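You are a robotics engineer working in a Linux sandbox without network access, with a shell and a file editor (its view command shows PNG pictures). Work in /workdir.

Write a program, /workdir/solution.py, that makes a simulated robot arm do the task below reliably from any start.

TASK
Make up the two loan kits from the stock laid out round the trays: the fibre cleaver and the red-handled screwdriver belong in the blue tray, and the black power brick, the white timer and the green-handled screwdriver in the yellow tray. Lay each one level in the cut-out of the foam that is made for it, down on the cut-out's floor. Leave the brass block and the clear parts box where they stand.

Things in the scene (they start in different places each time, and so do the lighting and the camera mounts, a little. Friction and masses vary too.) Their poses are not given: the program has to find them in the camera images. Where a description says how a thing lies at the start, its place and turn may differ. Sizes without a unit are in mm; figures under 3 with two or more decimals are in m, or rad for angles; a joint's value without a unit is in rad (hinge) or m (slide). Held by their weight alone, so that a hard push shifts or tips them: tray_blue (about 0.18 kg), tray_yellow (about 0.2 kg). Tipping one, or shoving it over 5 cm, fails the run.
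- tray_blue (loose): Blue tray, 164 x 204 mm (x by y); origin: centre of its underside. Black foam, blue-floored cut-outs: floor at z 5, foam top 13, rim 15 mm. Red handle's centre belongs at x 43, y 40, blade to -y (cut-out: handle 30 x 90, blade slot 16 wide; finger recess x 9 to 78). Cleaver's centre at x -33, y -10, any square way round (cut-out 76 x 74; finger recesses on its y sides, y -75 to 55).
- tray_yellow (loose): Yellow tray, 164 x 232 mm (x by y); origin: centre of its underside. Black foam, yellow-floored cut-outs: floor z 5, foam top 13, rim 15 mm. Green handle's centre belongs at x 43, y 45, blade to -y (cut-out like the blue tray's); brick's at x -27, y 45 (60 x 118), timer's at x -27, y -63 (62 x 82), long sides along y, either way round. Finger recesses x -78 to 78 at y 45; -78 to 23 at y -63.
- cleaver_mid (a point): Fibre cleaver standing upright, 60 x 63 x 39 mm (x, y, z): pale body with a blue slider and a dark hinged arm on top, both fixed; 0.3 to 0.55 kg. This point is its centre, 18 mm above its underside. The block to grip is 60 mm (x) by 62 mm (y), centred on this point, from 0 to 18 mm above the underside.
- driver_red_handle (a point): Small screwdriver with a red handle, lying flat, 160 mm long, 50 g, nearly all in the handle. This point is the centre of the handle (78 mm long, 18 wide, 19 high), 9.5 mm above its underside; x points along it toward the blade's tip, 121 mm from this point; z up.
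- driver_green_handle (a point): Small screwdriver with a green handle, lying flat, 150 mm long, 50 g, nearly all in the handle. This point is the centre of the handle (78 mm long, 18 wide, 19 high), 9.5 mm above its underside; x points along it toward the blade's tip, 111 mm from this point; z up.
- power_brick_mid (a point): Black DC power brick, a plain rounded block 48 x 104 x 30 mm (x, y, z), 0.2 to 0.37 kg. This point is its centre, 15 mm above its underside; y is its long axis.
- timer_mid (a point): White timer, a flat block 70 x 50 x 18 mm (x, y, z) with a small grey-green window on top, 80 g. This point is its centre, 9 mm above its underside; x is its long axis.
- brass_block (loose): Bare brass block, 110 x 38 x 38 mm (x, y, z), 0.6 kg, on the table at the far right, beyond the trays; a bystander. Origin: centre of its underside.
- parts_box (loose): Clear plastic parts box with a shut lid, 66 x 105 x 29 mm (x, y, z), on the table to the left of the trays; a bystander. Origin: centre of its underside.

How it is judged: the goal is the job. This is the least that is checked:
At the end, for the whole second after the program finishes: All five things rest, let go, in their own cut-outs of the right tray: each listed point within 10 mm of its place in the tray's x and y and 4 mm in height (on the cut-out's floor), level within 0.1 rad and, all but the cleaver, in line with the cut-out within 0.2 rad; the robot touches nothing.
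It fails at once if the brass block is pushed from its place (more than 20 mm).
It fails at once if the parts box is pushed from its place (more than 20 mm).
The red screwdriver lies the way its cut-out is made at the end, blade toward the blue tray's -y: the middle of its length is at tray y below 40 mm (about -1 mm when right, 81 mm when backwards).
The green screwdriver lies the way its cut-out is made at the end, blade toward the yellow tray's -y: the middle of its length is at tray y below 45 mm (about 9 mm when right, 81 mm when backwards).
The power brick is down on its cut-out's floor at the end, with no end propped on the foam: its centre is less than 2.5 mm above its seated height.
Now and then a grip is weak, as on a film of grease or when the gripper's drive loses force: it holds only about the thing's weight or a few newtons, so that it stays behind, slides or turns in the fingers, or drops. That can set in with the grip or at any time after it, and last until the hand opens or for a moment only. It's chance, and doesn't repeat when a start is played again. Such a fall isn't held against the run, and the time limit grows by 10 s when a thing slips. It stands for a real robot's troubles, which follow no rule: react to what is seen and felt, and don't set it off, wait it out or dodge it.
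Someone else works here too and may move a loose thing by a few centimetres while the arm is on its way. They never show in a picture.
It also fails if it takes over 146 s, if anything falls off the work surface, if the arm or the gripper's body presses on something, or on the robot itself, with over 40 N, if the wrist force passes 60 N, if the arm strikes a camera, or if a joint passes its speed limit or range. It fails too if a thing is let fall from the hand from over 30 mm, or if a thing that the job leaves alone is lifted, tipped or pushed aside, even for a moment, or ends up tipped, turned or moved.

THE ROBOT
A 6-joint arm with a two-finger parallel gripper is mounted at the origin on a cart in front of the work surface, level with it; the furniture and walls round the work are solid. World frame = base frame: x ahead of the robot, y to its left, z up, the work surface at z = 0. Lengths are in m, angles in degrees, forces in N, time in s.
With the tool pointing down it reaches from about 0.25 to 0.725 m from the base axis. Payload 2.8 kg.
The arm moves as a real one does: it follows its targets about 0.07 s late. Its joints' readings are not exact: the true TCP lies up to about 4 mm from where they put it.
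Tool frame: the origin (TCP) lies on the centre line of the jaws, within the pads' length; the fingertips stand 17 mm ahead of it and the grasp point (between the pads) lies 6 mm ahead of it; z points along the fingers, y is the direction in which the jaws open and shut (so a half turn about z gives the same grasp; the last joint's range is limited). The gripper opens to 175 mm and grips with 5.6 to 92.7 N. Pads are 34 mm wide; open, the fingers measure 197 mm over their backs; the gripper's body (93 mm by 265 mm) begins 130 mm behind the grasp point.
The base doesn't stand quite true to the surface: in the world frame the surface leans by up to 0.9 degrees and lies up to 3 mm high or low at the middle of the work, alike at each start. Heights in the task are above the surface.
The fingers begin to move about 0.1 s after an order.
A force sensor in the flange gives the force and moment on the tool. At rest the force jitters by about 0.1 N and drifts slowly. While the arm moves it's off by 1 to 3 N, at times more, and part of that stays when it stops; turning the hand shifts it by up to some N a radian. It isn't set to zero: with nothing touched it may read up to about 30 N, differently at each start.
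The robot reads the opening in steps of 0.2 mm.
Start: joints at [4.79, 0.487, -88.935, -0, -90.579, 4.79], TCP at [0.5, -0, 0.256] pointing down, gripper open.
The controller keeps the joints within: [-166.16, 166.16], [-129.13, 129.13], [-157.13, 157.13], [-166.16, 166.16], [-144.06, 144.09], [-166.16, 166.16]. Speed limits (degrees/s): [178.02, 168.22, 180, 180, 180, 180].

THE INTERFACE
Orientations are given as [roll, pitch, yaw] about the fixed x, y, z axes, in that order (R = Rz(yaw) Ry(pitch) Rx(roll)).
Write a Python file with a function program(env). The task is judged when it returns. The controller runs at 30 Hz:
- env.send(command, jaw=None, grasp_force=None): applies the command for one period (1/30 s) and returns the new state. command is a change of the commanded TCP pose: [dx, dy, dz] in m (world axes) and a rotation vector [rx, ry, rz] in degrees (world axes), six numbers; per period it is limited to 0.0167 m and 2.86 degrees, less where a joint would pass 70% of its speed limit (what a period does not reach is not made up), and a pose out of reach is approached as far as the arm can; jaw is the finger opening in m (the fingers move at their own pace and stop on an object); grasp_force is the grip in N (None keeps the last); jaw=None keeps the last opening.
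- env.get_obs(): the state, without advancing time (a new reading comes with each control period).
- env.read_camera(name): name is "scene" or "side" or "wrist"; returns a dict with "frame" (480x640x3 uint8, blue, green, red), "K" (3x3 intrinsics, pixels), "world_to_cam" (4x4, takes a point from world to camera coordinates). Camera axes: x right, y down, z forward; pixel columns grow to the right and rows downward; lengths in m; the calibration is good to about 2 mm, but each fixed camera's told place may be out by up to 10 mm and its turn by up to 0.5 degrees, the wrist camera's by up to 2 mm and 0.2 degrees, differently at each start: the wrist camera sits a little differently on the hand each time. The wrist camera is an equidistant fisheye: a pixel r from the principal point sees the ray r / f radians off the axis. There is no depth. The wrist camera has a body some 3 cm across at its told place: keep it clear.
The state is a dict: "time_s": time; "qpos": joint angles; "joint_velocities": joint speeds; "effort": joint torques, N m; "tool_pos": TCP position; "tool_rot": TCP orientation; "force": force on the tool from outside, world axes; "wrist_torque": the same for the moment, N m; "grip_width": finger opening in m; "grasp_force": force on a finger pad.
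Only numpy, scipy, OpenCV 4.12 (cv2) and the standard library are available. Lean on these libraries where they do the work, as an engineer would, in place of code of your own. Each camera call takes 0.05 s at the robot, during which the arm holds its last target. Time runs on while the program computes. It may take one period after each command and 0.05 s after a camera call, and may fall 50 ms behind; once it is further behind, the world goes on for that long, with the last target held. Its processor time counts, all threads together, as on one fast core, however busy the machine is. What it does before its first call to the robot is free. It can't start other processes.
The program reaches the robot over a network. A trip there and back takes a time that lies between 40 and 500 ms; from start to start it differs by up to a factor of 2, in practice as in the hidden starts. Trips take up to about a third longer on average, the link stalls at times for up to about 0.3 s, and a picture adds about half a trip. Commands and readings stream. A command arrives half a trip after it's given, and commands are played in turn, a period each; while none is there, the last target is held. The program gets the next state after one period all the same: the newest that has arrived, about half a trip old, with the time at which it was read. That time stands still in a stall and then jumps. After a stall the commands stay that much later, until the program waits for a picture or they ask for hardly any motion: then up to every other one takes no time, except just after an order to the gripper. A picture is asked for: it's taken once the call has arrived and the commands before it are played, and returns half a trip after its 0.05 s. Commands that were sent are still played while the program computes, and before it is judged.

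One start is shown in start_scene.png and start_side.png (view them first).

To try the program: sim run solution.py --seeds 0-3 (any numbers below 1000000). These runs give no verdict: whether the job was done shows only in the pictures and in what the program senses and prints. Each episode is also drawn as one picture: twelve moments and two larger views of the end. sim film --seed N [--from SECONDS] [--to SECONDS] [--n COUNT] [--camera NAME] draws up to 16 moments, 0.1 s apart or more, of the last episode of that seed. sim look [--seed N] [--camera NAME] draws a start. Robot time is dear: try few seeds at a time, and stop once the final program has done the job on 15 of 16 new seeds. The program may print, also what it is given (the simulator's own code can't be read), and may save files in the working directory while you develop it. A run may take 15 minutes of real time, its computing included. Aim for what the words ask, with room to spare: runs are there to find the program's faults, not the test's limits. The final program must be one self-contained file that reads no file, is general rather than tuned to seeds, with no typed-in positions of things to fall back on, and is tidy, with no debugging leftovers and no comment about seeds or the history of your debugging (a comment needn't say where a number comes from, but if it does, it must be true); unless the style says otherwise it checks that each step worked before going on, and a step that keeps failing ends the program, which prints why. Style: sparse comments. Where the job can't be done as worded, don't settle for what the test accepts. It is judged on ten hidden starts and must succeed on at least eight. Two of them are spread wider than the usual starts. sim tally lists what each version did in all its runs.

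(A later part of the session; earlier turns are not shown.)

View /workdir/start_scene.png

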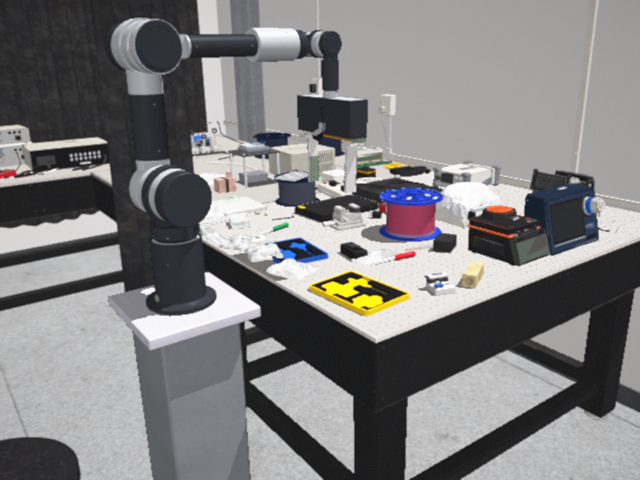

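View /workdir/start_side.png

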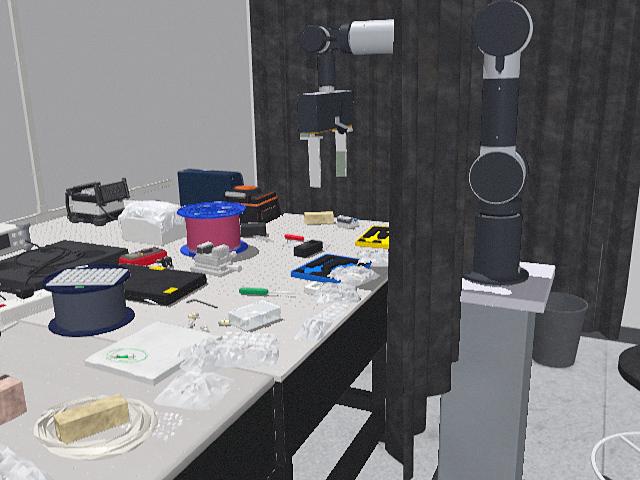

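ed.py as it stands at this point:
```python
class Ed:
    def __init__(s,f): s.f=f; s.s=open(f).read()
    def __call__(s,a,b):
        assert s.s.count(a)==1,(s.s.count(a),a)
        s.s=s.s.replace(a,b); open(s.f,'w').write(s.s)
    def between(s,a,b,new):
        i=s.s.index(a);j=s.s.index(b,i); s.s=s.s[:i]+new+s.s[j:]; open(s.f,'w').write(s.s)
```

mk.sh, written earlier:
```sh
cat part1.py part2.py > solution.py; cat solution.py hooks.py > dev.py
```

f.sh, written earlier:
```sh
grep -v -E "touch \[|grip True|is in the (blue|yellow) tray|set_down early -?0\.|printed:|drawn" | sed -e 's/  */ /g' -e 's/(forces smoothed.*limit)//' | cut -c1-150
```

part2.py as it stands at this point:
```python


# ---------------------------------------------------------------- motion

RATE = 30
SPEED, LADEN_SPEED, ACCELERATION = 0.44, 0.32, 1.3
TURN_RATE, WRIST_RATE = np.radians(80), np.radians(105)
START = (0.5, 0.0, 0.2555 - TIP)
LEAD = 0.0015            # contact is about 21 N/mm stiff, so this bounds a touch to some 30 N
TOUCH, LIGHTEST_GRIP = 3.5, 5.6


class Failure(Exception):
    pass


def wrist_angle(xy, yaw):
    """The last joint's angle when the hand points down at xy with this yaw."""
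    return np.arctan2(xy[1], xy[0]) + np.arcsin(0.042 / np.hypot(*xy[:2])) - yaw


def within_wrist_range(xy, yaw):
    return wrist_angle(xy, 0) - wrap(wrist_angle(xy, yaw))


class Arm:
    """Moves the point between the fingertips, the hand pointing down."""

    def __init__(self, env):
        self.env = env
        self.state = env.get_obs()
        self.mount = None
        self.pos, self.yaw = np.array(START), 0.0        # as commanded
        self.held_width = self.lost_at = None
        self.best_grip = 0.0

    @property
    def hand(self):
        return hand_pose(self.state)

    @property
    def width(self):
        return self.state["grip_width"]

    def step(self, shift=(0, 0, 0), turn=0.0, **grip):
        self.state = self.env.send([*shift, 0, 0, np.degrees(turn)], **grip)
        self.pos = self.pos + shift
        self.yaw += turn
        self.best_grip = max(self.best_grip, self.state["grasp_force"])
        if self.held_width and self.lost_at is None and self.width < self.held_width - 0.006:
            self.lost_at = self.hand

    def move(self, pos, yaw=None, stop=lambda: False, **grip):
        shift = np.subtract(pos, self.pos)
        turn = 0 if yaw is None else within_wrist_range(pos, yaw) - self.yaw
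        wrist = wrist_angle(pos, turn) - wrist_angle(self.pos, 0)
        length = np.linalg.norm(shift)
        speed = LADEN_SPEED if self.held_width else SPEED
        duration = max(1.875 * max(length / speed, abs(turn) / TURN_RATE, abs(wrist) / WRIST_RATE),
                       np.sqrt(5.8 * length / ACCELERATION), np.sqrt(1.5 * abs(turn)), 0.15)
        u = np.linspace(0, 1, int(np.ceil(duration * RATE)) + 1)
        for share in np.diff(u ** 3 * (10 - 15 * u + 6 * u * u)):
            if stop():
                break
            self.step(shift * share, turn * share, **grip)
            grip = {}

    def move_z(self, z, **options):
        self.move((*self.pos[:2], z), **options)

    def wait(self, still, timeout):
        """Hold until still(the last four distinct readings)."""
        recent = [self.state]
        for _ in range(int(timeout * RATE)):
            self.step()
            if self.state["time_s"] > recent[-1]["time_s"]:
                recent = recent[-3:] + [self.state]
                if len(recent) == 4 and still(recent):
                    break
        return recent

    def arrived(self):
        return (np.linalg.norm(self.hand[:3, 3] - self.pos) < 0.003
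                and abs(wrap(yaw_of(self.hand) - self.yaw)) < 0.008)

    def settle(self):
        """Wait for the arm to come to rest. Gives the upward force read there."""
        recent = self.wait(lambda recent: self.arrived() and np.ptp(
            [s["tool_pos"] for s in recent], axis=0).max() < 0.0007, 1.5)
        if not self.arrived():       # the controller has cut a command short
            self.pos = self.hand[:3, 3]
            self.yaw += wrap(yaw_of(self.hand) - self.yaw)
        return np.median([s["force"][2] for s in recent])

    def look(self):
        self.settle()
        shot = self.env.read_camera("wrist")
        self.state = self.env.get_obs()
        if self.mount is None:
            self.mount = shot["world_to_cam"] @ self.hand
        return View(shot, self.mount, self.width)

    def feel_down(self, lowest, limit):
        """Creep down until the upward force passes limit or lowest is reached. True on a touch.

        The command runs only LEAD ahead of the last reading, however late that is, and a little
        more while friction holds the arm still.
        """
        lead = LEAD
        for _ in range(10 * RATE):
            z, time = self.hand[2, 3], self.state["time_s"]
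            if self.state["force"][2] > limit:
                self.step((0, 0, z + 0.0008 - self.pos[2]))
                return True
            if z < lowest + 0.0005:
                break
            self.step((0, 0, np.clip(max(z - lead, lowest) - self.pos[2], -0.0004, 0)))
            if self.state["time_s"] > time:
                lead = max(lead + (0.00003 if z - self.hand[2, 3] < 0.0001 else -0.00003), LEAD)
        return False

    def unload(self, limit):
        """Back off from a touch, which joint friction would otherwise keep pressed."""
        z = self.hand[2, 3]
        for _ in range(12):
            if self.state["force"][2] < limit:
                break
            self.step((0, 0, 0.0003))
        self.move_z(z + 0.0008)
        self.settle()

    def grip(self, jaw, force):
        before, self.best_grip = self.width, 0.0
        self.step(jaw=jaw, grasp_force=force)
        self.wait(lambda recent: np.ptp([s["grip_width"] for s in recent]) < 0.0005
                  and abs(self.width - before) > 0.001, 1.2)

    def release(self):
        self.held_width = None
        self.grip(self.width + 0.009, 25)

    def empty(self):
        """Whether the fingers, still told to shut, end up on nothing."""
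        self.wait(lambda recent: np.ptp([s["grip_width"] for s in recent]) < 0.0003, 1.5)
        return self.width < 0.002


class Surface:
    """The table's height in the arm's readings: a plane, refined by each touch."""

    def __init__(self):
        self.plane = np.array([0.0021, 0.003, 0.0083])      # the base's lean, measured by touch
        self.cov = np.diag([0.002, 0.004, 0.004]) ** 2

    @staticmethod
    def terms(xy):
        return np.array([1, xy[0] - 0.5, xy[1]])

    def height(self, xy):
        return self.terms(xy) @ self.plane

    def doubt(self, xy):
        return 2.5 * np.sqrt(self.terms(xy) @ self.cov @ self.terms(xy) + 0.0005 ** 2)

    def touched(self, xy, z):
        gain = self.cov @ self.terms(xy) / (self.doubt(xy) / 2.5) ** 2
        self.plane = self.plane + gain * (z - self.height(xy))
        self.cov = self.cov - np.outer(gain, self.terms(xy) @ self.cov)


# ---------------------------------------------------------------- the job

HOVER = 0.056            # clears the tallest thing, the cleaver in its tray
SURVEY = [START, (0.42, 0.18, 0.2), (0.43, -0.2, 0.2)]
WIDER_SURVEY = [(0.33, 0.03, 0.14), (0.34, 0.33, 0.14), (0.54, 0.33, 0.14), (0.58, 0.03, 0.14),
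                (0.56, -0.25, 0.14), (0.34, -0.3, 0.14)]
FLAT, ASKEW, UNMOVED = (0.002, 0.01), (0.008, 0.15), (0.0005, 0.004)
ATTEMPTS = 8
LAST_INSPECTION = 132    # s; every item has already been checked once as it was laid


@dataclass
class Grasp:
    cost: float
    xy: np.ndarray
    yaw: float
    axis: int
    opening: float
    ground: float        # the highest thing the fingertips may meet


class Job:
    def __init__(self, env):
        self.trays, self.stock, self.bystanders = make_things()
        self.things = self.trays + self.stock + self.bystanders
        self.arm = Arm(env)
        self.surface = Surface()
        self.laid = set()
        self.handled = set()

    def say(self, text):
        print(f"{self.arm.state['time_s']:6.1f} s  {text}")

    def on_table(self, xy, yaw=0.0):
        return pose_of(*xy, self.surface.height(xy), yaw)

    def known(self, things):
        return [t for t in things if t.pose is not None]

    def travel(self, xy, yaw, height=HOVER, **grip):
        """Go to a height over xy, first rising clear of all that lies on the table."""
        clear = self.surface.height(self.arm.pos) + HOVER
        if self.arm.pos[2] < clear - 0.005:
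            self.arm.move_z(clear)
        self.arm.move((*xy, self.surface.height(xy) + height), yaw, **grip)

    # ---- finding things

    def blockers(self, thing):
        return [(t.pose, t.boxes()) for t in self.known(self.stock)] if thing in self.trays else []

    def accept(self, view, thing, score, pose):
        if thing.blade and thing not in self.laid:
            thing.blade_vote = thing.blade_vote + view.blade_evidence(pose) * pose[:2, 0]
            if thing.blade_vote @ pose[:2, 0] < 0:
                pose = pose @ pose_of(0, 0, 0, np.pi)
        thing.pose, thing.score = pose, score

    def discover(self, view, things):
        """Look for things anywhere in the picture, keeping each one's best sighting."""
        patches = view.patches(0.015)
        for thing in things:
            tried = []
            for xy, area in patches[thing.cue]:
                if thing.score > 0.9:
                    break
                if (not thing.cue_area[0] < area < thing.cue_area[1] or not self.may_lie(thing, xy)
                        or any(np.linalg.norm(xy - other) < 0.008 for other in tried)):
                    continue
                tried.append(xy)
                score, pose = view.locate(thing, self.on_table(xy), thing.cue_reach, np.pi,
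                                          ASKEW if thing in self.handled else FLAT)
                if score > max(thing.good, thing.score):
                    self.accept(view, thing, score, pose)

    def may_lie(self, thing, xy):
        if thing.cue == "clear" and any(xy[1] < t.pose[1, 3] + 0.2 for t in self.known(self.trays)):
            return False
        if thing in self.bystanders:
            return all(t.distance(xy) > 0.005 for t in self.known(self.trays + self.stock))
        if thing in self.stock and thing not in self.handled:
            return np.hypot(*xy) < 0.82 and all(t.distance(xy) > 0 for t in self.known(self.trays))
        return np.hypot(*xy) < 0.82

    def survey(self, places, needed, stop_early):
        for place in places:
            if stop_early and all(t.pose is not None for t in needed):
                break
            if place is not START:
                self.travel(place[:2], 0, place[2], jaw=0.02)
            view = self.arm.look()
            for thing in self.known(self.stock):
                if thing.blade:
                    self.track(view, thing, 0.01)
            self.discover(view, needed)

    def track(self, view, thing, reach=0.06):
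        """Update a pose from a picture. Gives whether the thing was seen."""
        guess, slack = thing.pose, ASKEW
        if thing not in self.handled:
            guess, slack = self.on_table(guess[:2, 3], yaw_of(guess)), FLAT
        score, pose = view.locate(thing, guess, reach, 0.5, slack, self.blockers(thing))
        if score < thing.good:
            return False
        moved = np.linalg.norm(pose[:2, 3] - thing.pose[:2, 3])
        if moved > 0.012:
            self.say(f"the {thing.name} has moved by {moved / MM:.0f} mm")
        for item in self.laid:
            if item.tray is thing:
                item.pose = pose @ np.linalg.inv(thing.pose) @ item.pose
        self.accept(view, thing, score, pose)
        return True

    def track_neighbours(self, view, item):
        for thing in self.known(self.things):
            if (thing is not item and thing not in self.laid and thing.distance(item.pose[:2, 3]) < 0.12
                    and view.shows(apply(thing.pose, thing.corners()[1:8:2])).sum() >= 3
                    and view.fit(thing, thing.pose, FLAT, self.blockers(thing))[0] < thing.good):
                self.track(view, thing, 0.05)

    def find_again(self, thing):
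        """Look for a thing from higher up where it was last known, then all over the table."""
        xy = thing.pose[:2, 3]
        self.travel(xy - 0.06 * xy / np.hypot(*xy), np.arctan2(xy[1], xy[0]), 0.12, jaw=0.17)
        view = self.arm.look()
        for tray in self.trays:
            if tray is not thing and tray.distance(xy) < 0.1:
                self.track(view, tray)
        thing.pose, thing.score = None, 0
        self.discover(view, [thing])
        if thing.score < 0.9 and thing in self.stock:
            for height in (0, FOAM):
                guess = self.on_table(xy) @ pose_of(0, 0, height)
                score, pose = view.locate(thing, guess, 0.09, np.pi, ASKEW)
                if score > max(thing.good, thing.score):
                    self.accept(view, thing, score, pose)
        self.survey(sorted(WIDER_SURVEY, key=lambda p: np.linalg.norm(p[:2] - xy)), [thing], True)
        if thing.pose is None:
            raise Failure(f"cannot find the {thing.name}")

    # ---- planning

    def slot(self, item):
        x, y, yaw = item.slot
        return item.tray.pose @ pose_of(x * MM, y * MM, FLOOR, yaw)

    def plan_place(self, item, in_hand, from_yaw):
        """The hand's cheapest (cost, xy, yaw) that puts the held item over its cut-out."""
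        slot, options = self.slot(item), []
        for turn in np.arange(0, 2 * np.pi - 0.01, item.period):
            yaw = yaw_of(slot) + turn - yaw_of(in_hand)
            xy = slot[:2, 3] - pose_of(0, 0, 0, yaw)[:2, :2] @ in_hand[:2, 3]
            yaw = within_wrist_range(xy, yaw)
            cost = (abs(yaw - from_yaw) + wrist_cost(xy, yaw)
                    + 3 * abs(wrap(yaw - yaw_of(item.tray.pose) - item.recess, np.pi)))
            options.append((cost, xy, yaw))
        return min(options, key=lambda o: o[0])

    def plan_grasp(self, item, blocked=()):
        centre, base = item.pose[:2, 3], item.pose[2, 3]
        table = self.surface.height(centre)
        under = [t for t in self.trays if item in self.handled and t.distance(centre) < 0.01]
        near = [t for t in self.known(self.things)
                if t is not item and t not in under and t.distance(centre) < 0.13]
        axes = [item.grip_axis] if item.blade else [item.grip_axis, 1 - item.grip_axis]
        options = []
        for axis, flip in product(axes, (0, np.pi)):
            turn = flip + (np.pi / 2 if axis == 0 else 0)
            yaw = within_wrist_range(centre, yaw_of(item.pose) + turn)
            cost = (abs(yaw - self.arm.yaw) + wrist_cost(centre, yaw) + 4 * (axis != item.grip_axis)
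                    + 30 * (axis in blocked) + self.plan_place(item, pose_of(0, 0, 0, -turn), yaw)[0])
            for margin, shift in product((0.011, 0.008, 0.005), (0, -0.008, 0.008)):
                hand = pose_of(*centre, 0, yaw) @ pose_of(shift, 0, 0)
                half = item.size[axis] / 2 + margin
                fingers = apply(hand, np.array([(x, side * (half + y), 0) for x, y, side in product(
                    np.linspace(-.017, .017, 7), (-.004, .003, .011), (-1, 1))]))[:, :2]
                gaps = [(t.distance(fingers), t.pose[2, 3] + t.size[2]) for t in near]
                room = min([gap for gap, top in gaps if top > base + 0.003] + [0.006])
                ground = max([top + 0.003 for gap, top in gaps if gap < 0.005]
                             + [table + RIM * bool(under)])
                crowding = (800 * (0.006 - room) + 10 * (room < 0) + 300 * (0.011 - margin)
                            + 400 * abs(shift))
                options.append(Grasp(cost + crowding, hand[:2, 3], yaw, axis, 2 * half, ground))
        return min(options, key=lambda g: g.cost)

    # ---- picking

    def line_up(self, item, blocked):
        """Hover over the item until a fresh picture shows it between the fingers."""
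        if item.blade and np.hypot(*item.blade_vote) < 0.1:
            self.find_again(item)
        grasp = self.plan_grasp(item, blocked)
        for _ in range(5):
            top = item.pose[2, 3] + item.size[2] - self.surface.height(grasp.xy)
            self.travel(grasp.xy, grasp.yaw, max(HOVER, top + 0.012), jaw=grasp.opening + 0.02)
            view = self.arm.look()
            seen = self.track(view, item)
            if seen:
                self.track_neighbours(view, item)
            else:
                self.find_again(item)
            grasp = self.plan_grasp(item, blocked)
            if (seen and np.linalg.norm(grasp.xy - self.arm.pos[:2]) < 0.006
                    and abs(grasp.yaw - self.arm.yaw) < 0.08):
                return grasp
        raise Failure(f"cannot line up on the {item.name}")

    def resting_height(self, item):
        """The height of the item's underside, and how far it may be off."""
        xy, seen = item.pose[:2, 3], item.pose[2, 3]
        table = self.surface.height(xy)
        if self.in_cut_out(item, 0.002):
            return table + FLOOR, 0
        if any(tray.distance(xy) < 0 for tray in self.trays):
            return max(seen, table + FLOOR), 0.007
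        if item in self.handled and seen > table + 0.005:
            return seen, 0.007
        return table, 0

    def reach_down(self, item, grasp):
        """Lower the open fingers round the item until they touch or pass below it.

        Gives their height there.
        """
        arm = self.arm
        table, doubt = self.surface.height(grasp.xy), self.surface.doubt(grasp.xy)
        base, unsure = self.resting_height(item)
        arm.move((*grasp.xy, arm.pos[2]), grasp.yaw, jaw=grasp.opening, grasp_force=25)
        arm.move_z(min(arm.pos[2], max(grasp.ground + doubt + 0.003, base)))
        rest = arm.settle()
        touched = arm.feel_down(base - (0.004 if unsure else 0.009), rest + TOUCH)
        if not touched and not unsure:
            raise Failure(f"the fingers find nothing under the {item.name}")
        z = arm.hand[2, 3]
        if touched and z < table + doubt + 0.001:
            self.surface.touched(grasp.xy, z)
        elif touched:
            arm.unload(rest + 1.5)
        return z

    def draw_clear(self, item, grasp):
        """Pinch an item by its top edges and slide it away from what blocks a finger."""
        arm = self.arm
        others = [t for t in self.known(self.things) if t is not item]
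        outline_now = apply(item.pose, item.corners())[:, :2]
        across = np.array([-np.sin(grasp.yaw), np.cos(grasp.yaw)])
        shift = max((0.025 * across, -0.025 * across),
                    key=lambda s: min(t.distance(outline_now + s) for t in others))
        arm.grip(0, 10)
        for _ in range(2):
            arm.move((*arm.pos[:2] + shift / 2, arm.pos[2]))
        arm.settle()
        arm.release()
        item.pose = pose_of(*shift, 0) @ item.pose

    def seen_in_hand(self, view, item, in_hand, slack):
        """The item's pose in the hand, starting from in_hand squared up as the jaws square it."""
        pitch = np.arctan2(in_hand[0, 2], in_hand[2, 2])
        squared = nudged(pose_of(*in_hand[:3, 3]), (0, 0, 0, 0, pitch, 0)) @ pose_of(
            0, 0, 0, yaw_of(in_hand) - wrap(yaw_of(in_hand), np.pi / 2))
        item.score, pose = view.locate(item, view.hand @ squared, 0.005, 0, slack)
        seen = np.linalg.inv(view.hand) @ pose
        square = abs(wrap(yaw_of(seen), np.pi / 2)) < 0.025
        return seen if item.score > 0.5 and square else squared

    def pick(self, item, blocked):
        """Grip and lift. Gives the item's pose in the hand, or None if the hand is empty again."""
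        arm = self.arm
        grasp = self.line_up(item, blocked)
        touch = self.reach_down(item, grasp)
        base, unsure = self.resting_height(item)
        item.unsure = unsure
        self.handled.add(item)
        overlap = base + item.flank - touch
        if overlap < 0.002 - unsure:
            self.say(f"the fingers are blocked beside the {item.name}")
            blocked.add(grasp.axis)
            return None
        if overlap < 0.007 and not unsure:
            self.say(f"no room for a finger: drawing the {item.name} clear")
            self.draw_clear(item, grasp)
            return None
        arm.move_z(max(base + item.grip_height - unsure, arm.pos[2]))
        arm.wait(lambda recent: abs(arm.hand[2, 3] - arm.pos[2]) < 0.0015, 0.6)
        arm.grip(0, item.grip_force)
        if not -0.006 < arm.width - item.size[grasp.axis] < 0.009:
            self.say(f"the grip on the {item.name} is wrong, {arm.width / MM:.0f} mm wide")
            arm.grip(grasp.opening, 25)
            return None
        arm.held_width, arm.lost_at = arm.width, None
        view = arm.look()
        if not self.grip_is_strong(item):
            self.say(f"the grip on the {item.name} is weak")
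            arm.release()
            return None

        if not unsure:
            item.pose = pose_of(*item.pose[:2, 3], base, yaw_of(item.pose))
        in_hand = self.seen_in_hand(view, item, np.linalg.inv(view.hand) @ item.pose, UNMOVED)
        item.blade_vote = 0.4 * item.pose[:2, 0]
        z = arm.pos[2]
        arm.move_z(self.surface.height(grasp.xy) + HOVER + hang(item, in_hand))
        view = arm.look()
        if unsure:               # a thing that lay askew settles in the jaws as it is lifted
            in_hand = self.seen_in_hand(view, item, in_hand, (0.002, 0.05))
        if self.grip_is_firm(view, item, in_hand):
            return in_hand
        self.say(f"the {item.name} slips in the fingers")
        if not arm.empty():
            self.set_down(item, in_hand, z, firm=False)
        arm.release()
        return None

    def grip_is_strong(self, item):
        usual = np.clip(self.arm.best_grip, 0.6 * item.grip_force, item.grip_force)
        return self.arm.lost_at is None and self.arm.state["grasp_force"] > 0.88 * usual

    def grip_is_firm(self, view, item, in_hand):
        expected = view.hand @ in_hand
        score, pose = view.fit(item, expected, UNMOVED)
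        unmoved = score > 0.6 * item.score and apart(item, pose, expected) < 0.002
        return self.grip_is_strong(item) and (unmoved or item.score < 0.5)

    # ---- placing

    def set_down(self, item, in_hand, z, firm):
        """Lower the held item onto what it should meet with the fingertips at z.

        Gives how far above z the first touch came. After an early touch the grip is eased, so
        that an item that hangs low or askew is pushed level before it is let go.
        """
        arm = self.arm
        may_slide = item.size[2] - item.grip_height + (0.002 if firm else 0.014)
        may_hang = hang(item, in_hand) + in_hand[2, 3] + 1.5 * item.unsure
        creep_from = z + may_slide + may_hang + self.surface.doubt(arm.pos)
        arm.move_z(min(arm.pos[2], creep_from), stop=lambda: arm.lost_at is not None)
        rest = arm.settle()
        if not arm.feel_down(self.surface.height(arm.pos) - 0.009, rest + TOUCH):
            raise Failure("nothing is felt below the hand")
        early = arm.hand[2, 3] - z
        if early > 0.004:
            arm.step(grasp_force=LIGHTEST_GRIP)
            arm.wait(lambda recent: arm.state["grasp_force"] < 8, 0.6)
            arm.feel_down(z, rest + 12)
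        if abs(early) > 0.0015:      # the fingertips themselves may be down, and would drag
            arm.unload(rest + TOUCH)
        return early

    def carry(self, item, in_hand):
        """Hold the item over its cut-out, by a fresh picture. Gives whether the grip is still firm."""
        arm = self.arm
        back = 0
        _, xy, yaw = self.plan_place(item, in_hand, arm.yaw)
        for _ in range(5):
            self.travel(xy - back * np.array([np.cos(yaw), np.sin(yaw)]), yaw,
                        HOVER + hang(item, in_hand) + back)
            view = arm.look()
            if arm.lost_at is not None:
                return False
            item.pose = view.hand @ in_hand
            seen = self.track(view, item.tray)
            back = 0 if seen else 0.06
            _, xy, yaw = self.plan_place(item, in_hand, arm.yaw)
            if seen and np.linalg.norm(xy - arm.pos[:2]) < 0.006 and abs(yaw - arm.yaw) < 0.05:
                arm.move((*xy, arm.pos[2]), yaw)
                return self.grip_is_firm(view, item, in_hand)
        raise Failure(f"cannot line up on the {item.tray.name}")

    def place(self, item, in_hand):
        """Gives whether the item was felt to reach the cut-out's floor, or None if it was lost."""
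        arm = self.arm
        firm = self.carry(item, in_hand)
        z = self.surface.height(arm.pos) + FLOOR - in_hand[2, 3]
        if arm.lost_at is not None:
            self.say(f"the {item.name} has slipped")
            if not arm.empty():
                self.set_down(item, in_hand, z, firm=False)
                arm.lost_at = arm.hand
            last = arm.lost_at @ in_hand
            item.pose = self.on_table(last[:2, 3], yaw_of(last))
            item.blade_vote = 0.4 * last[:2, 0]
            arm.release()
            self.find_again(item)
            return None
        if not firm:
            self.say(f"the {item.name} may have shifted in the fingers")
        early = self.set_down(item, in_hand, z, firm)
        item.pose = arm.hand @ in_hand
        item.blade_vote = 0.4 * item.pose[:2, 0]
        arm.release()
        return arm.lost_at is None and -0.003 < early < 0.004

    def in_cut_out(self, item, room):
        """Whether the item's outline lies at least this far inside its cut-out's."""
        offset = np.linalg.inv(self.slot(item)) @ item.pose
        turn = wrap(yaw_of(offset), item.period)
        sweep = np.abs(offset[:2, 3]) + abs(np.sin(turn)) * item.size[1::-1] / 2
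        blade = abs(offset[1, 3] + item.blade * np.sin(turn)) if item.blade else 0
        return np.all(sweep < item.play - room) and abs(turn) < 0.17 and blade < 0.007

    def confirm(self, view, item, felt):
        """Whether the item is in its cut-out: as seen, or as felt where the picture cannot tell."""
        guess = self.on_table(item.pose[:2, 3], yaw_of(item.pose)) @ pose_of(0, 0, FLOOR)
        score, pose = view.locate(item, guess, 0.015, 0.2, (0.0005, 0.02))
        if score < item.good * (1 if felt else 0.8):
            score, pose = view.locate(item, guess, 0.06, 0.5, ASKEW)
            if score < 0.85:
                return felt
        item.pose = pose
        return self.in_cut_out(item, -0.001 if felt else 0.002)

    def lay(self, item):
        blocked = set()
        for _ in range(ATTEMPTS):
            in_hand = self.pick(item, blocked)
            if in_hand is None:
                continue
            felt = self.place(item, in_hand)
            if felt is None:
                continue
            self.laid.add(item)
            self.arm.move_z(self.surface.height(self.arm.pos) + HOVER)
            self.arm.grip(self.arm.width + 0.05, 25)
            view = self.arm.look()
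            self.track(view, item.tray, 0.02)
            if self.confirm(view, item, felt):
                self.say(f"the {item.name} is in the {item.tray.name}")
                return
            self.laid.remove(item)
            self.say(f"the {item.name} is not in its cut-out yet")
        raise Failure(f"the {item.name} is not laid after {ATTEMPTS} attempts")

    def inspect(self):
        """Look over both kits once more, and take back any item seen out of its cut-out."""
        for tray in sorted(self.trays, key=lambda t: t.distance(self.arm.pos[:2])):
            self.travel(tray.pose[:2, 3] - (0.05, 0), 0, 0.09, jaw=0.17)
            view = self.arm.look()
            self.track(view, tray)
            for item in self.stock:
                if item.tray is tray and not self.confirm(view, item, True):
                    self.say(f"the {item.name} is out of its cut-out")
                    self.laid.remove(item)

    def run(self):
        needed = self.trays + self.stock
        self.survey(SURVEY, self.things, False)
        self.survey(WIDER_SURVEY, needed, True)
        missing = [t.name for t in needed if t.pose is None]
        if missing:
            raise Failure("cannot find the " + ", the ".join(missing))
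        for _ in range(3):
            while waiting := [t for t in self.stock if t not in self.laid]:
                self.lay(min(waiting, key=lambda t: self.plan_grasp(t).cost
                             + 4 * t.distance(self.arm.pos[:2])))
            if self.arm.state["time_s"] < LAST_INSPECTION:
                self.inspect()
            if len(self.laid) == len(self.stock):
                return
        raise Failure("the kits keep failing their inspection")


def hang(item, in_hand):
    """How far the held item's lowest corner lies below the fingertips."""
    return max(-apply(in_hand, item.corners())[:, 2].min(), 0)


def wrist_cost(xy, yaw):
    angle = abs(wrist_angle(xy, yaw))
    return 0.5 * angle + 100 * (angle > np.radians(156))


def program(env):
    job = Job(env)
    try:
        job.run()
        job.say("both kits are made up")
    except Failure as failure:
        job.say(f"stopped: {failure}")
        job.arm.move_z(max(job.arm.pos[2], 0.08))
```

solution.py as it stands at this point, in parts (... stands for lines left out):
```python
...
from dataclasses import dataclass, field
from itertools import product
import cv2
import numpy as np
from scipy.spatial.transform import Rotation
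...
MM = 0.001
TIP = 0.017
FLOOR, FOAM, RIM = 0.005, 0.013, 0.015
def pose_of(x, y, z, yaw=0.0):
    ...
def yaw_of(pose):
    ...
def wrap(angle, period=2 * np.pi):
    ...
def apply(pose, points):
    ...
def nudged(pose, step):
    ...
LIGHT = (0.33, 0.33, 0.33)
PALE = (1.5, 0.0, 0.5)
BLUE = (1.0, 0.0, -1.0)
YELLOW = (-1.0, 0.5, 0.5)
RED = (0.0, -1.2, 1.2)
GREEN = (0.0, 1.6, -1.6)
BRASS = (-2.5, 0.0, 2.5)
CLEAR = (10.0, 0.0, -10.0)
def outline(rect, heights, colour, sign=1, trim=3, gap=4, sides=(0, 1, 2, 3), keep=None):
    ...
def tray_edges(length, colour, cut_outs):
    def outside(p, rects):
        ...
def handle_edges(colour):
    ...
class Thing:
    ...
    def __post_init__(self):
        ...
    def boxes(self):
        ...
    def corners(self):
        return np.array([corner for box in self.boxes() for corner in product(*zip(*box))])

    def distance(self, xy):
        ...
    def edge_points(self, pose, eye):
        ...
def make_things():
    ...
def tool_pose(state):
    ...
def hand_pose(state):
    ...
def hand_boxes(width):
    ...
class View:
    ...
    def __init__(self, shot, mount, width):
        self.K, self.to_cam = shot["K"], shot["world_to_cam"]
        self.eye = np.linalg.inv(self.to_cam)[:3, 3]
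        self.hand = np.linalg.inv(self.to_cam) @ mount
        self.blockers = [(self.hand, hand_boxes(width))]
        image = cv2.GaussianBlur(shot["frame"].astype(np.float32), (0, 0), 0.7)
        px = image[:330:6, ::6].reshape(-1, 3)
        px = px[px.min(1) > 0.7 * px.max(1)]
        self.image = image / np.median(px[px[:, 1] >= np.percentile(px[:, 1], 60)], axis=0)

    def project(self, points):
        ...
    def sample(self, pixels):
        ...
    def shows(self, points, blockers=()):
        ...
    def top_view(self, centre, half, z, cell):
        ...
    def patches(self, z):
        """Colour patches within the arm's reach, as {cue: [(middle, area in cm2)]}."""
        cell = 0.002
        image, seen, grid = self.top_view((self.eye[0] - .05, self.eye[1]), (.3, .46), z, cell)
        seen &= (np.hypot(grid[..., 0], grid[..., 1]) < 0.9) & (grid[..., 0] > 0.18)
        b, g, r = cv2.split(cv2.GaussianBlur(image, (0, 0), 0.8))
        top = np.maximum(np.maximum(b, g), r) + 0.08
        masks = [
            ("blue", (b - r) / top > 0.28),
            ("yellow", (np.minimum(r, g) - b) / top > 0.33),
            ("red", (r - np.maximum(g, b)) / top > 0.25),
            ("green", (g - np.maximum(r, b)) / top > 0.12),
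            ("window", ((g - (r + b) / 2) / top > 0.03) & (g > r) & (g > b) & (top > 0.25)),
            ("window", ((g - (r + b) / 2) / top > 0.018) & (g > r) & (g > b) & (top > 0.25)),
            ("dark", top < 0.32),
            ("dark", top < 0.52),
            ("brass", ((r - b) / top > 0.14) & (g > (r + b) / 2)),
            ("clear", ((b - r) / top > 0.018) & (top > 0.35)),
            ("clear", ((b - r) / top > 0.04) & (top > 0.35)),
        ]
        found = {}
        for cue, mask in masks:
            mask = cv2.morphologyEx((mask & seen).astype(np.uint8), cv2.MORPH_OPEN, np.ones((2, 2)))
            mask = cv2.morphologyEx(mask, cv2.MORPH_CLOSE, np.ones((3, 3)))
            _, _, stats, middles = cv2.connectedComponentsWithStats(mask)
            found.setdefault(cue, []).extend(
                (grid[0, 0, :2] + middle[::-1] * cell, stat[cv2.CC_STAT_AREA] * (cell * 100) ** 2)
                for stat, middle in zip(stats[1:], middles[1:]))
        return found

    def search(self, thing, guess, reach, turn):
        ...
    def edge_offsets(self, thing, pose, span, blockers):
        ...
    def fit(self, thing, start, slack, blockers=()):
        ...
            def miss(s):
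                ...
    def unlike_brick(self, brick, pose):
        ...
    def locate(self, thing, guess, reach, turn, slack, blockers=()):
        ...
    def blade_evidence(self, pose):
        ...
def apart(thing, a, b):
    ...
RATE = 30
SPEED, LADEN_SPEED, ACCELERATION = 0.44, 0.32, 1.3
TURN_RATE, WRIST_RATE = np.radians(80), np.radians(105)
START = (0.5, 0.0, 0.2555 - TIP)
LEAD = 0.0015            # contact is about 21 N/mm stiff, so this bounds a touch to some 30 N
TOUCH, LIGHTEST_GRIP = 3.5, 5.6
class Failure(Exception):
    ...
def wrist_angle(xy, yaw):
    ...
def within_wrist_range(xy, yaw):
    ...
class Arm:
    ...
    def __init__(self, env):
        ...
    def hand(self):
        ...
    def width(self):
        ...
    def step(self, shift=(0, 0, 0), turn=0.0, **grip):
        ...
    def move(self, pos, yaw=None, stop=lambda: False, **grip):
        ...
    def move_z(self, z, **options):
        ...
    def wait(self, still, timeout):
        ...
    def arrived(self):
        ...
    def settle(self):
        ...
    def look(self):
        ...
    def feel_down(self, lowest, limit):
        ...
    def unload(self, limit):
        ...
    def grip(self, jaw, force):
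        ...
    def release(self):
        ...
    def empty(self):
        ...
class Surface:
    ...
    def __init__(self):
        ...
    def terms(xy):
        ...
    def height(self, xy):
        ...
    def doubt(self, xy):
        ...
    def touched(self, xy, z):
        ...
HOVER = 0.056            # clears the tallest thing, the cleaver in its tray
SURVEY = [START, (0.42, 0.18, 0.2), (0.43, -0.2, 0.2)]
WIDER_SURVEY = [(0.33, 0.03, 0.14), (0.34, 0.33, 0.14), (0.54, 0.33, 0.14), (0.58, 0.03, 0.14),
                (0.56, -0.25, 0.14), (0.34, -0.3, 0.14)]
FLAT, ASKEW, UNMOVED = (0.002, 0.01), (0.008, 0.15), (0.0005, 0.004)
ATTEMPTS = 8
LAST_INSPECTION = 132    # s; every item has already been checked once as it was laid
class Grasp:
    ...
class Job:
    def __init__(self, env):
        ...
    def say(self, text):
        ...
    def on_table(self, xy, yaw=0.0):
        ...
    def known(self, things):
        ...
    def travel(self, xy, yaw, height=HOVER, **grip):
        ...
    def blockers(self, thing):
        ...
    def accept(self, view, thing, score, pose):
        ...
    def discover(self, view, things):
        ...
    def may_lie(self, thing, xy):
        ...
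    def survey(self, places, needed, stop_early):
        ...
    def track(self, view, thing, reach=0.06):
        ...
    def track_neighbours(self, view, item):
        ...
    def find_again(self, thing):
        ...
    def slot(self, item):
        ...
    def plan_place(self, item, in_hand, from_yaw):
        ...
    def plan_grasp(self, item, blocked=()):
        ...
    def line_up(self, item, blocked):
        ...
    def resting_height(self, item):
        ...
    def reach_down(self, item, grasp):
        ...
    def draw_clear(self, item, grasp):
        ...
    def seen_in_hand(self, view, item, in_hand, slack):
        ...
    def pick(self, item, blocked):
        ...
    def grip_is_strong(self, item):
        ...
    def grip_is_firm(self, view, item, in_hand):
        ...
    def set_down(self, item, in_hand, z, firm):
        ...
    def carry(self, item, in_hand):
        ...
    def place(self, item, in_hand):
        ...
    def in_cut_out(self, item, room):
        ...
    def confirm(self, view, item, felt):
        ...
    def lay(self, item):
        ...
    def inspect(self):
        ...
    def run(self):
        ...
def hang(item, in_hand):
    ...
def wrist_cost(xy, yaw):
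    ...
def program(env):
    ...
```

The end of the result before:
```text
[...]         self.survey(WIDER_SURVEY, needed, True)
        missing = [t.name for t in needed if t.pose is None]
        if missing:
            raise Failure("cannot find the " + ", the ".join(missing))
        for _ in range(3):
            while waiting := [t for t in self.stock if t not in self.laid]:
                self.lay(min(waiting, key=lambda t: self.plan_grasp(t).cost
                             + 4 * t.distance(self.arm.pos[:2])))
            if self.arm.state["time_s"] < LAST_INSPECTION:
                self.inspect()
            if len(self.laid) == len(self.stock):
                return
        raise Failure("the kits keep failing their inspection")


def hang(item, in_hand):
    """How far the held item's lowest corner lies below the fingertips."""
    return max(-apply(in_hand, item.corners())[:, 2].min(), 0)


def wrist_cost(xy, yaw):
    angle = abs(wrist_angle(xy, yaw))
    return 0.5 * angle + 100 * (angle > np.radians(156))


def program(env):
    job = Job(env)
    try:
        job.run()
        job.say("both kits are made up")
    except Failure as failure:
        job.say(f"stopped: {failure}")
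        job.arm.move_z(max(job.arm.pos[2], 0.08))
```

```bash
cd /workdir; python - <<'E'
from ed import Ed
r=Ed('part2.py')
r('''            if z < lowest + 0.0005:
                break
            self.step((0, 0, np.clip(max(z - lead, lowest) - self.pos[2], -0.0004, 0)))''','''            if z < lowest:
                break
            self.step((0, 0, np.clip(z - lead - self.pos[2], -0.0004, 0)))''')
r("base - (0.004 if unsure else 0.009)","base - (0.002 if unsure else 0.009)")
r("self.blockers(thing))[0] < thing.good):","self.blockers(thing))[0] < 0.8):")
r('''        for _ in range(2):
            arm.move((*arm.pos[:2] + shift / 2, arm.pos[2]))
''','''        arm.move((*arm.pos[:2] + shift, arm.pos[2]))
''')
r.between("def hang(","def program","")
r('''class Job:
''','''def hang(item, in_hand):
    """How far the held item's lowest corner lies below the fingertips."""
    return max(-apply(in_hand, item.corners())[:, 2].min(), 0)


def wrist_cost(xy, yaw):
    angle = abs(wrist_angle(xy, yaw))
    return 0.5 * angle + 100 * (angle > np.radians(156))


class Job:
''')
r("FLAT, ASKEW, UNMOVED = (0.002, 0.01), (0.008, 0.15), (0.0005, 0.004)","FLAT, ASKEW, UNMOVED = (0.002, 0.01), (0.008, 0.15), (0.0005, 0.004)     # slack for View.fit")
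E
sh mk.sh
mkinj(){ (cat dev.py; sed "s/PLAN/$1/" inject.py) > $2; }
mkinj "dict(tim=.115)" i1.py; mkinj "dict(cle=.04,pow=.13,gre=.13)" i2.py
(sim run i1.py --seeds 12 > o1.txt 2>&1; sim run i2.py --seeds 21 > o2.txt 2>&1); cat o1.txt o2.txt | sh f.sh
```

```text
seed 12: ran (97.7 s, 2.52 s of it while the program computed)
 peaks : {'wrist_N': 20.33, 'joint_speed': 0.58}
 4.5 s blue 0.95 yello 1.00 power 0.99 cleav 0.89 timer 1.00 red s 1.00 green 1.00 brass 1.00 parts 0.86
 6.9 s [v3] cleaver sc 0.97 at [0.714 0.102] yaw -22 ax 1 open 84 ground 4 cost 0.7 vote 0.00
 20.1 s [v7] confirm cleaver True felt True sc 1.00 tray 0.93 off [-0.7 -0.2 0.2] 0.1
 21.8 s [v8] green screwdriver sc 0.96 at [ 0.678 -0.137] yaw 7 ax 1 open 40 ground 2 cost 2.0 vote 0.50
 33.2 s [v12] confirm green screwdriver True felt True sc 0.96 tray 0.95 off [-0.1 -0. 1.3] 0.3
 35.0 s [v13] red screwdriver sc 0.93 at [0.639 0.355] yaw 21 ax 1 open 40 ground 6 cost 2.1 vote 0.50
 46.7 s [v17] confirm red screwdriver True felt True sc 0.96 tray 0.83 off [-0. -0.1 1.8] -0.6
 48.1 s [v18] power brick sc 1.00 at [ 0.492 -0.365] yaw 76 ax 0 open 70 ground -1 cost 1.6 vote 0.00
 60.7 s [v22] confirm power brick True felt True sc 0.84 tray 0.92 off [ 0.3 -0.1 0.5] 0.0
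 62.6 s [v23] timer sc 0.99 at [0.49 0.366] yaw 18 ax 1 open 72 ground 5 cost 2.0 vote 0.00
 65.9 s the grip on the timer is weak
 67.2 s [v25] timer sc 0.99 at [0.49 0.365] yaw 18 ax 1 open 72 ground 5 cost 2.0 vote 0.00
 INJECT timer
 73.2 s the timer has slipped
 77.5 s [v30] timer sc 0.99 at [0.48 0.175] yaw 68 ax 1 open 72 ground 42 cost 1.3 vote 0.40
 80.5 s the grip on the timer is weak
 81.8 s [v32] timer sc 0.99 at [0.481 0.175] yaw 68 ax 1 open 72 ground 42 cost 1.3 vote 0.40
 90.3 s set_down early 2.3
 92.0 s [v36] confirm timer True felt True sc 0.99 tray 0.99 off [-1.1 1.1 0.3] 0.0
 94.5 s [v37] confirm power brick True felt True sc 0.89 tray 0.97 off [0.8 0.5 6.6] -1.0
 94.5 s [v37] confirm timer True felt True sc 0.96 tray 0.97 off [-1.3 0.9 0.5] 0.1
 94.5 s [v37] confirm green screwdriver True felt True sc 0.83 tray 0.97 off [-0.2 0. 0.3] 0.1
 96.2 s [v38] confirm cleaver True felt True sc 0.99 tray 0.92 off [-0.8 -0.2 0.3] 0.0
 96.2 s [v38] confirm red screwdriver True felt True sc 0.96 tray 0.92 off [-0.4 -0.1 0.3] -0.6
 96.2 s both kits are made up
 084327_2636
1 run
seed 21: ran (132.14 s, 3.36 s of it while the program computed)
 peaks : {'wrist_N': 21.2, 'joint_speed': 0.54}
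 4.9 s blue 0.87 yello 0.99 power 0.98 cleav 0.84 timer 1.00 red s 1.00 green 1.00 brass 1.00 parts 0.86
 6.8 s [v3] red screwdriver sc 0.96 at [ 0.631 -0.323] yaw 4 ax 1 open 40 ground -0 cost 2.2 vote 0.24
 19.9 s [v7] confirm red screwdriver True felt True sc 0.96 tray 0.86 off [-0.7 0.2 2.3] 0.1
 21.3 s [v8] power brick sc 0.98 at [0.686 0.023] yaw 89 ax 0 open 70 ground 3 cost 1.7 vote 0.00
 INJECT power brick
 27.6 s the power brick has slipped
 32.9 s [v13] power brick sc 0.94 at [ 0.457 -0.104] yaw -88 ax 0 open 70 ground 16 cost 1.5 vote 0.40
 42.5 s set_down early 2.1
 44.2 s [v17] confirm power brick True felt True sc 0.83 tray 0.99 off [-0.7 0.1 1.1] -0.4
 47.4 s [v18] cleaver sc 0.96 at [0.548 0.416] yaw 29 ax 1 open 84 ground 6 cost 1.0 vote 0.00
 INJECT cleaver
 53.4 s the cleaver has slipped
 56.8 s [v23] cleaver sc 0.88 at [0.419 0.153] yaw -2 ax 1 open 84 ground 18 cost 0.6 vote 0.40
 66.8 s set_down early 1.1
 68.5 s [v27] confirm cleaver True felt True sc 0.85 tray 0.81 off [-0.2 -0.3 1.2] -0.0
 69.8 s [v28] green screwdriver sc 0.96 at [0.545 0.329] yaw -11 ax 1 open 40 ground 5 cost 2.9 vote 1.16
 INJECT green screwdriver
 76.5 s the green screwdriver has slipped
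 81.5 s [v33] green screwdriver sc 0.87 at [ 0.478 -0.041] yaw 52 ax 1 open 28 ground 17 cost 10.2 vote 0.88
 90.9 s set_down early 3.0
 92.6 s [v37] confirm green screwdriver False felt True sc 0.96 tray 0.86 off [ 0.5 -1.9 2.7] -5.7
 92.6 s the green screwdriver is not in its cut-out yet
 93.3 s [v38] green screwdriver sc 0.96 at [ 0.465 -0.139] yaw 79 ax 1 open 40 ground 16 cost 1.7 vote 0.40
 96.6 s the grip on the green screwdriver is weak
 97.9 s [v40] green screwdriver sc 0.96 at [ 0.466 -0.139] yaw 80 ax 1 open 40 ground 16 cost 1.7 vote 0.40
 101.2 s the grip on the green screwdriver is weak
 102.4 s [v42] green screwdriver sc 0.96 at [ 0.469 -0.139] yaw 79 ax 1 open 40 ground 16 cost 1.7 vote 0.40
 112.5 s set_down early 5.0
 114.2 s [v46] confirm green screwdriver True felt False sc 0.91 tray 0.92 off [ 1.2 -0.3 2.4] -0.6
 116.3 s [v47] timer sc 0.89 at [ 0.57 -0.419] yaw 7 ax 1 open 72 ground -1 cost 2.6 vote 0.00
 126.5 s [v51] confirm timer True felt True sc 0.93 tray 0.95 off [-0.3 -0.3 0.9] 0.2
 128.7 s [v52] confirm power brick True felt True sc 0.72 tray 0.97 off [-0.7 0.1 1.1] -0.4
 128.7 s [v52] confirm timer True felt True sc 0.96 tray 0.97 off [-0.5 -0.5 0.7] 0.3
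 128.7 s [v52] confirm green screwdriver True felt True sc 0.96 tray 0.97 off [ 1.6 -0.2 1.1] -0.8
 130.6 s [v53] confirm cleaver True felt True sc 0.87 tray 0.83 off [-0.3 -0.1 1.3] -0.2
 130.6 s [v53] confirm red screwdriver True felt True sc 0.98 tray 0.83 off [-0.7 0.3 1.3] -0.1
 130.6 s both kits are made up
 084518_2657
1 run
```

```bash
cd /workdir; python - <<'E'
from ed import Ed
r=Ed('part1.py')
r('''        return np.array([corner''','''        return np.array([corner''')
r("        px = image[:330:6, ::6].reshape(-1, 3)\n","        px = image[:330:6, ::6].reshape(-1, 3)       # the gripper fills the rows below\n")
r('''        """Colour patches within''','''        """Colour patches within''')
E
sh mk.sh; awk 'length>104' solution.py; python -m pyflakes solution.py 2>/dev/null; wc -l solution.py; sim run solution.py --seeds 100-107 2>&1 | tee v1.txt | grep -v "is in the" | sed -e 's/  */ /g' -e 's/(forces smoothed.*limit)//'
```

```text
        shift = offsets[at[1]] + 0.25 * (left - right)[at] / np.minimum((left + right - 2 * mid)[at], -1e-6)
                x, y = np.meshgrid(np.arange(44, 96, 2) * MM * end, np.arange(-7, 8) * MM, indexing="ij")
1075 solution.py
seed 100: ran (85.98 s, 2.29 s of it while the program computed)
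 peaks : {'wrist_N': 21.95, 'joint_speed': 0.6}
 printed:
 11.3 s the grip on the power brick is weak
 84.6 s both kits are made up
seed 101: ran (80.73 s, 2.33 s of it while the program computed)
 peaks : {'wrist_N': 16.22, 'joint_speed': 0.5}
 printed:
 79.3 s both kits are made up
seed 102: ran (77.49 s, 2.21 s of it while the program computed)
 peaks : {'wrist_N': 19.27, 'joint_speed': 0.57}; upsets: ['cleaver was moved 26 mm at 5.8 s']
 printed:
 6.9 s the cleaver has moved by 24 mm
 76.1 s both kits are made up
seed 103: ran (80.93 s, 2.7 s of it while the program computed)
 peaks : {'wrist_N': 17.99, 'joint_speed': 0.53}; upsets: ['cleaver was moved 18 mm at 6.0 s']
 printed:
 7.0 s the cleaver has moved by 19 mm
 79.5 s both kits are made up
seed 104: ran (76.22 s, 2.74 s of it while the program computed)
 peaks : {'wrist_N': 17.8, 'joint_speed': 0.48}
 printed:
 74.8 s both kits are made up
seed 105: ran (93.82 s, 2.68 s of it while the program computed)
 peaks : {'wrist_N': 20.08, 'joint_speed': 0.52}; upsets: ['cleaver was moved 29 mm at 38.1 s']
 printed:
 10.1 s the grip on the timer is weak
 39.2 s the cleaver has moved by 32 mm
 59.8 s the grip on the green screwdriver is weak
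 92.4 s both kits are made up
seed 106: ran (87.93 s, 2.93 s of it while the program computed)
 peaks : {'wrist_N': 14.79, 'joint_speed': 0.48}
 printed:
 65.4 s the grip on the timer is weak
 70.0 s the grip on the timer is weak
 86.5 s both kits are made up
seed 107: ran (80.1 s, 2.35 s of it while the program computed)
 peaks : {'wrist_N': 21.54, 'joint_speed': 0.5}
 printed:
 39.5 s the cleaver may have shifted in the fingers
 78.7 s both kits are made up
seed 100 drawn, picture: /workdir/pics/film_31_100.png
seed 101 drawn, picture: /workdir/pics/film_31_101.png
seed 102 drawn, picture: /workdir/pics/film_31_102.png
seed 103 drawn, picture: /workdir/pics/film_31_103.png
seed 104 drawn, picture: /workdir/pics/film_31_104.png
seed 105 drawn, picture: /workdir/pics/film_31_105.png
seed 106 drawn, picture: /workdir/pics/film_31_106.png
seed 107 drawn, picture: /workdir/pics/film_31_107.png
8 run
```

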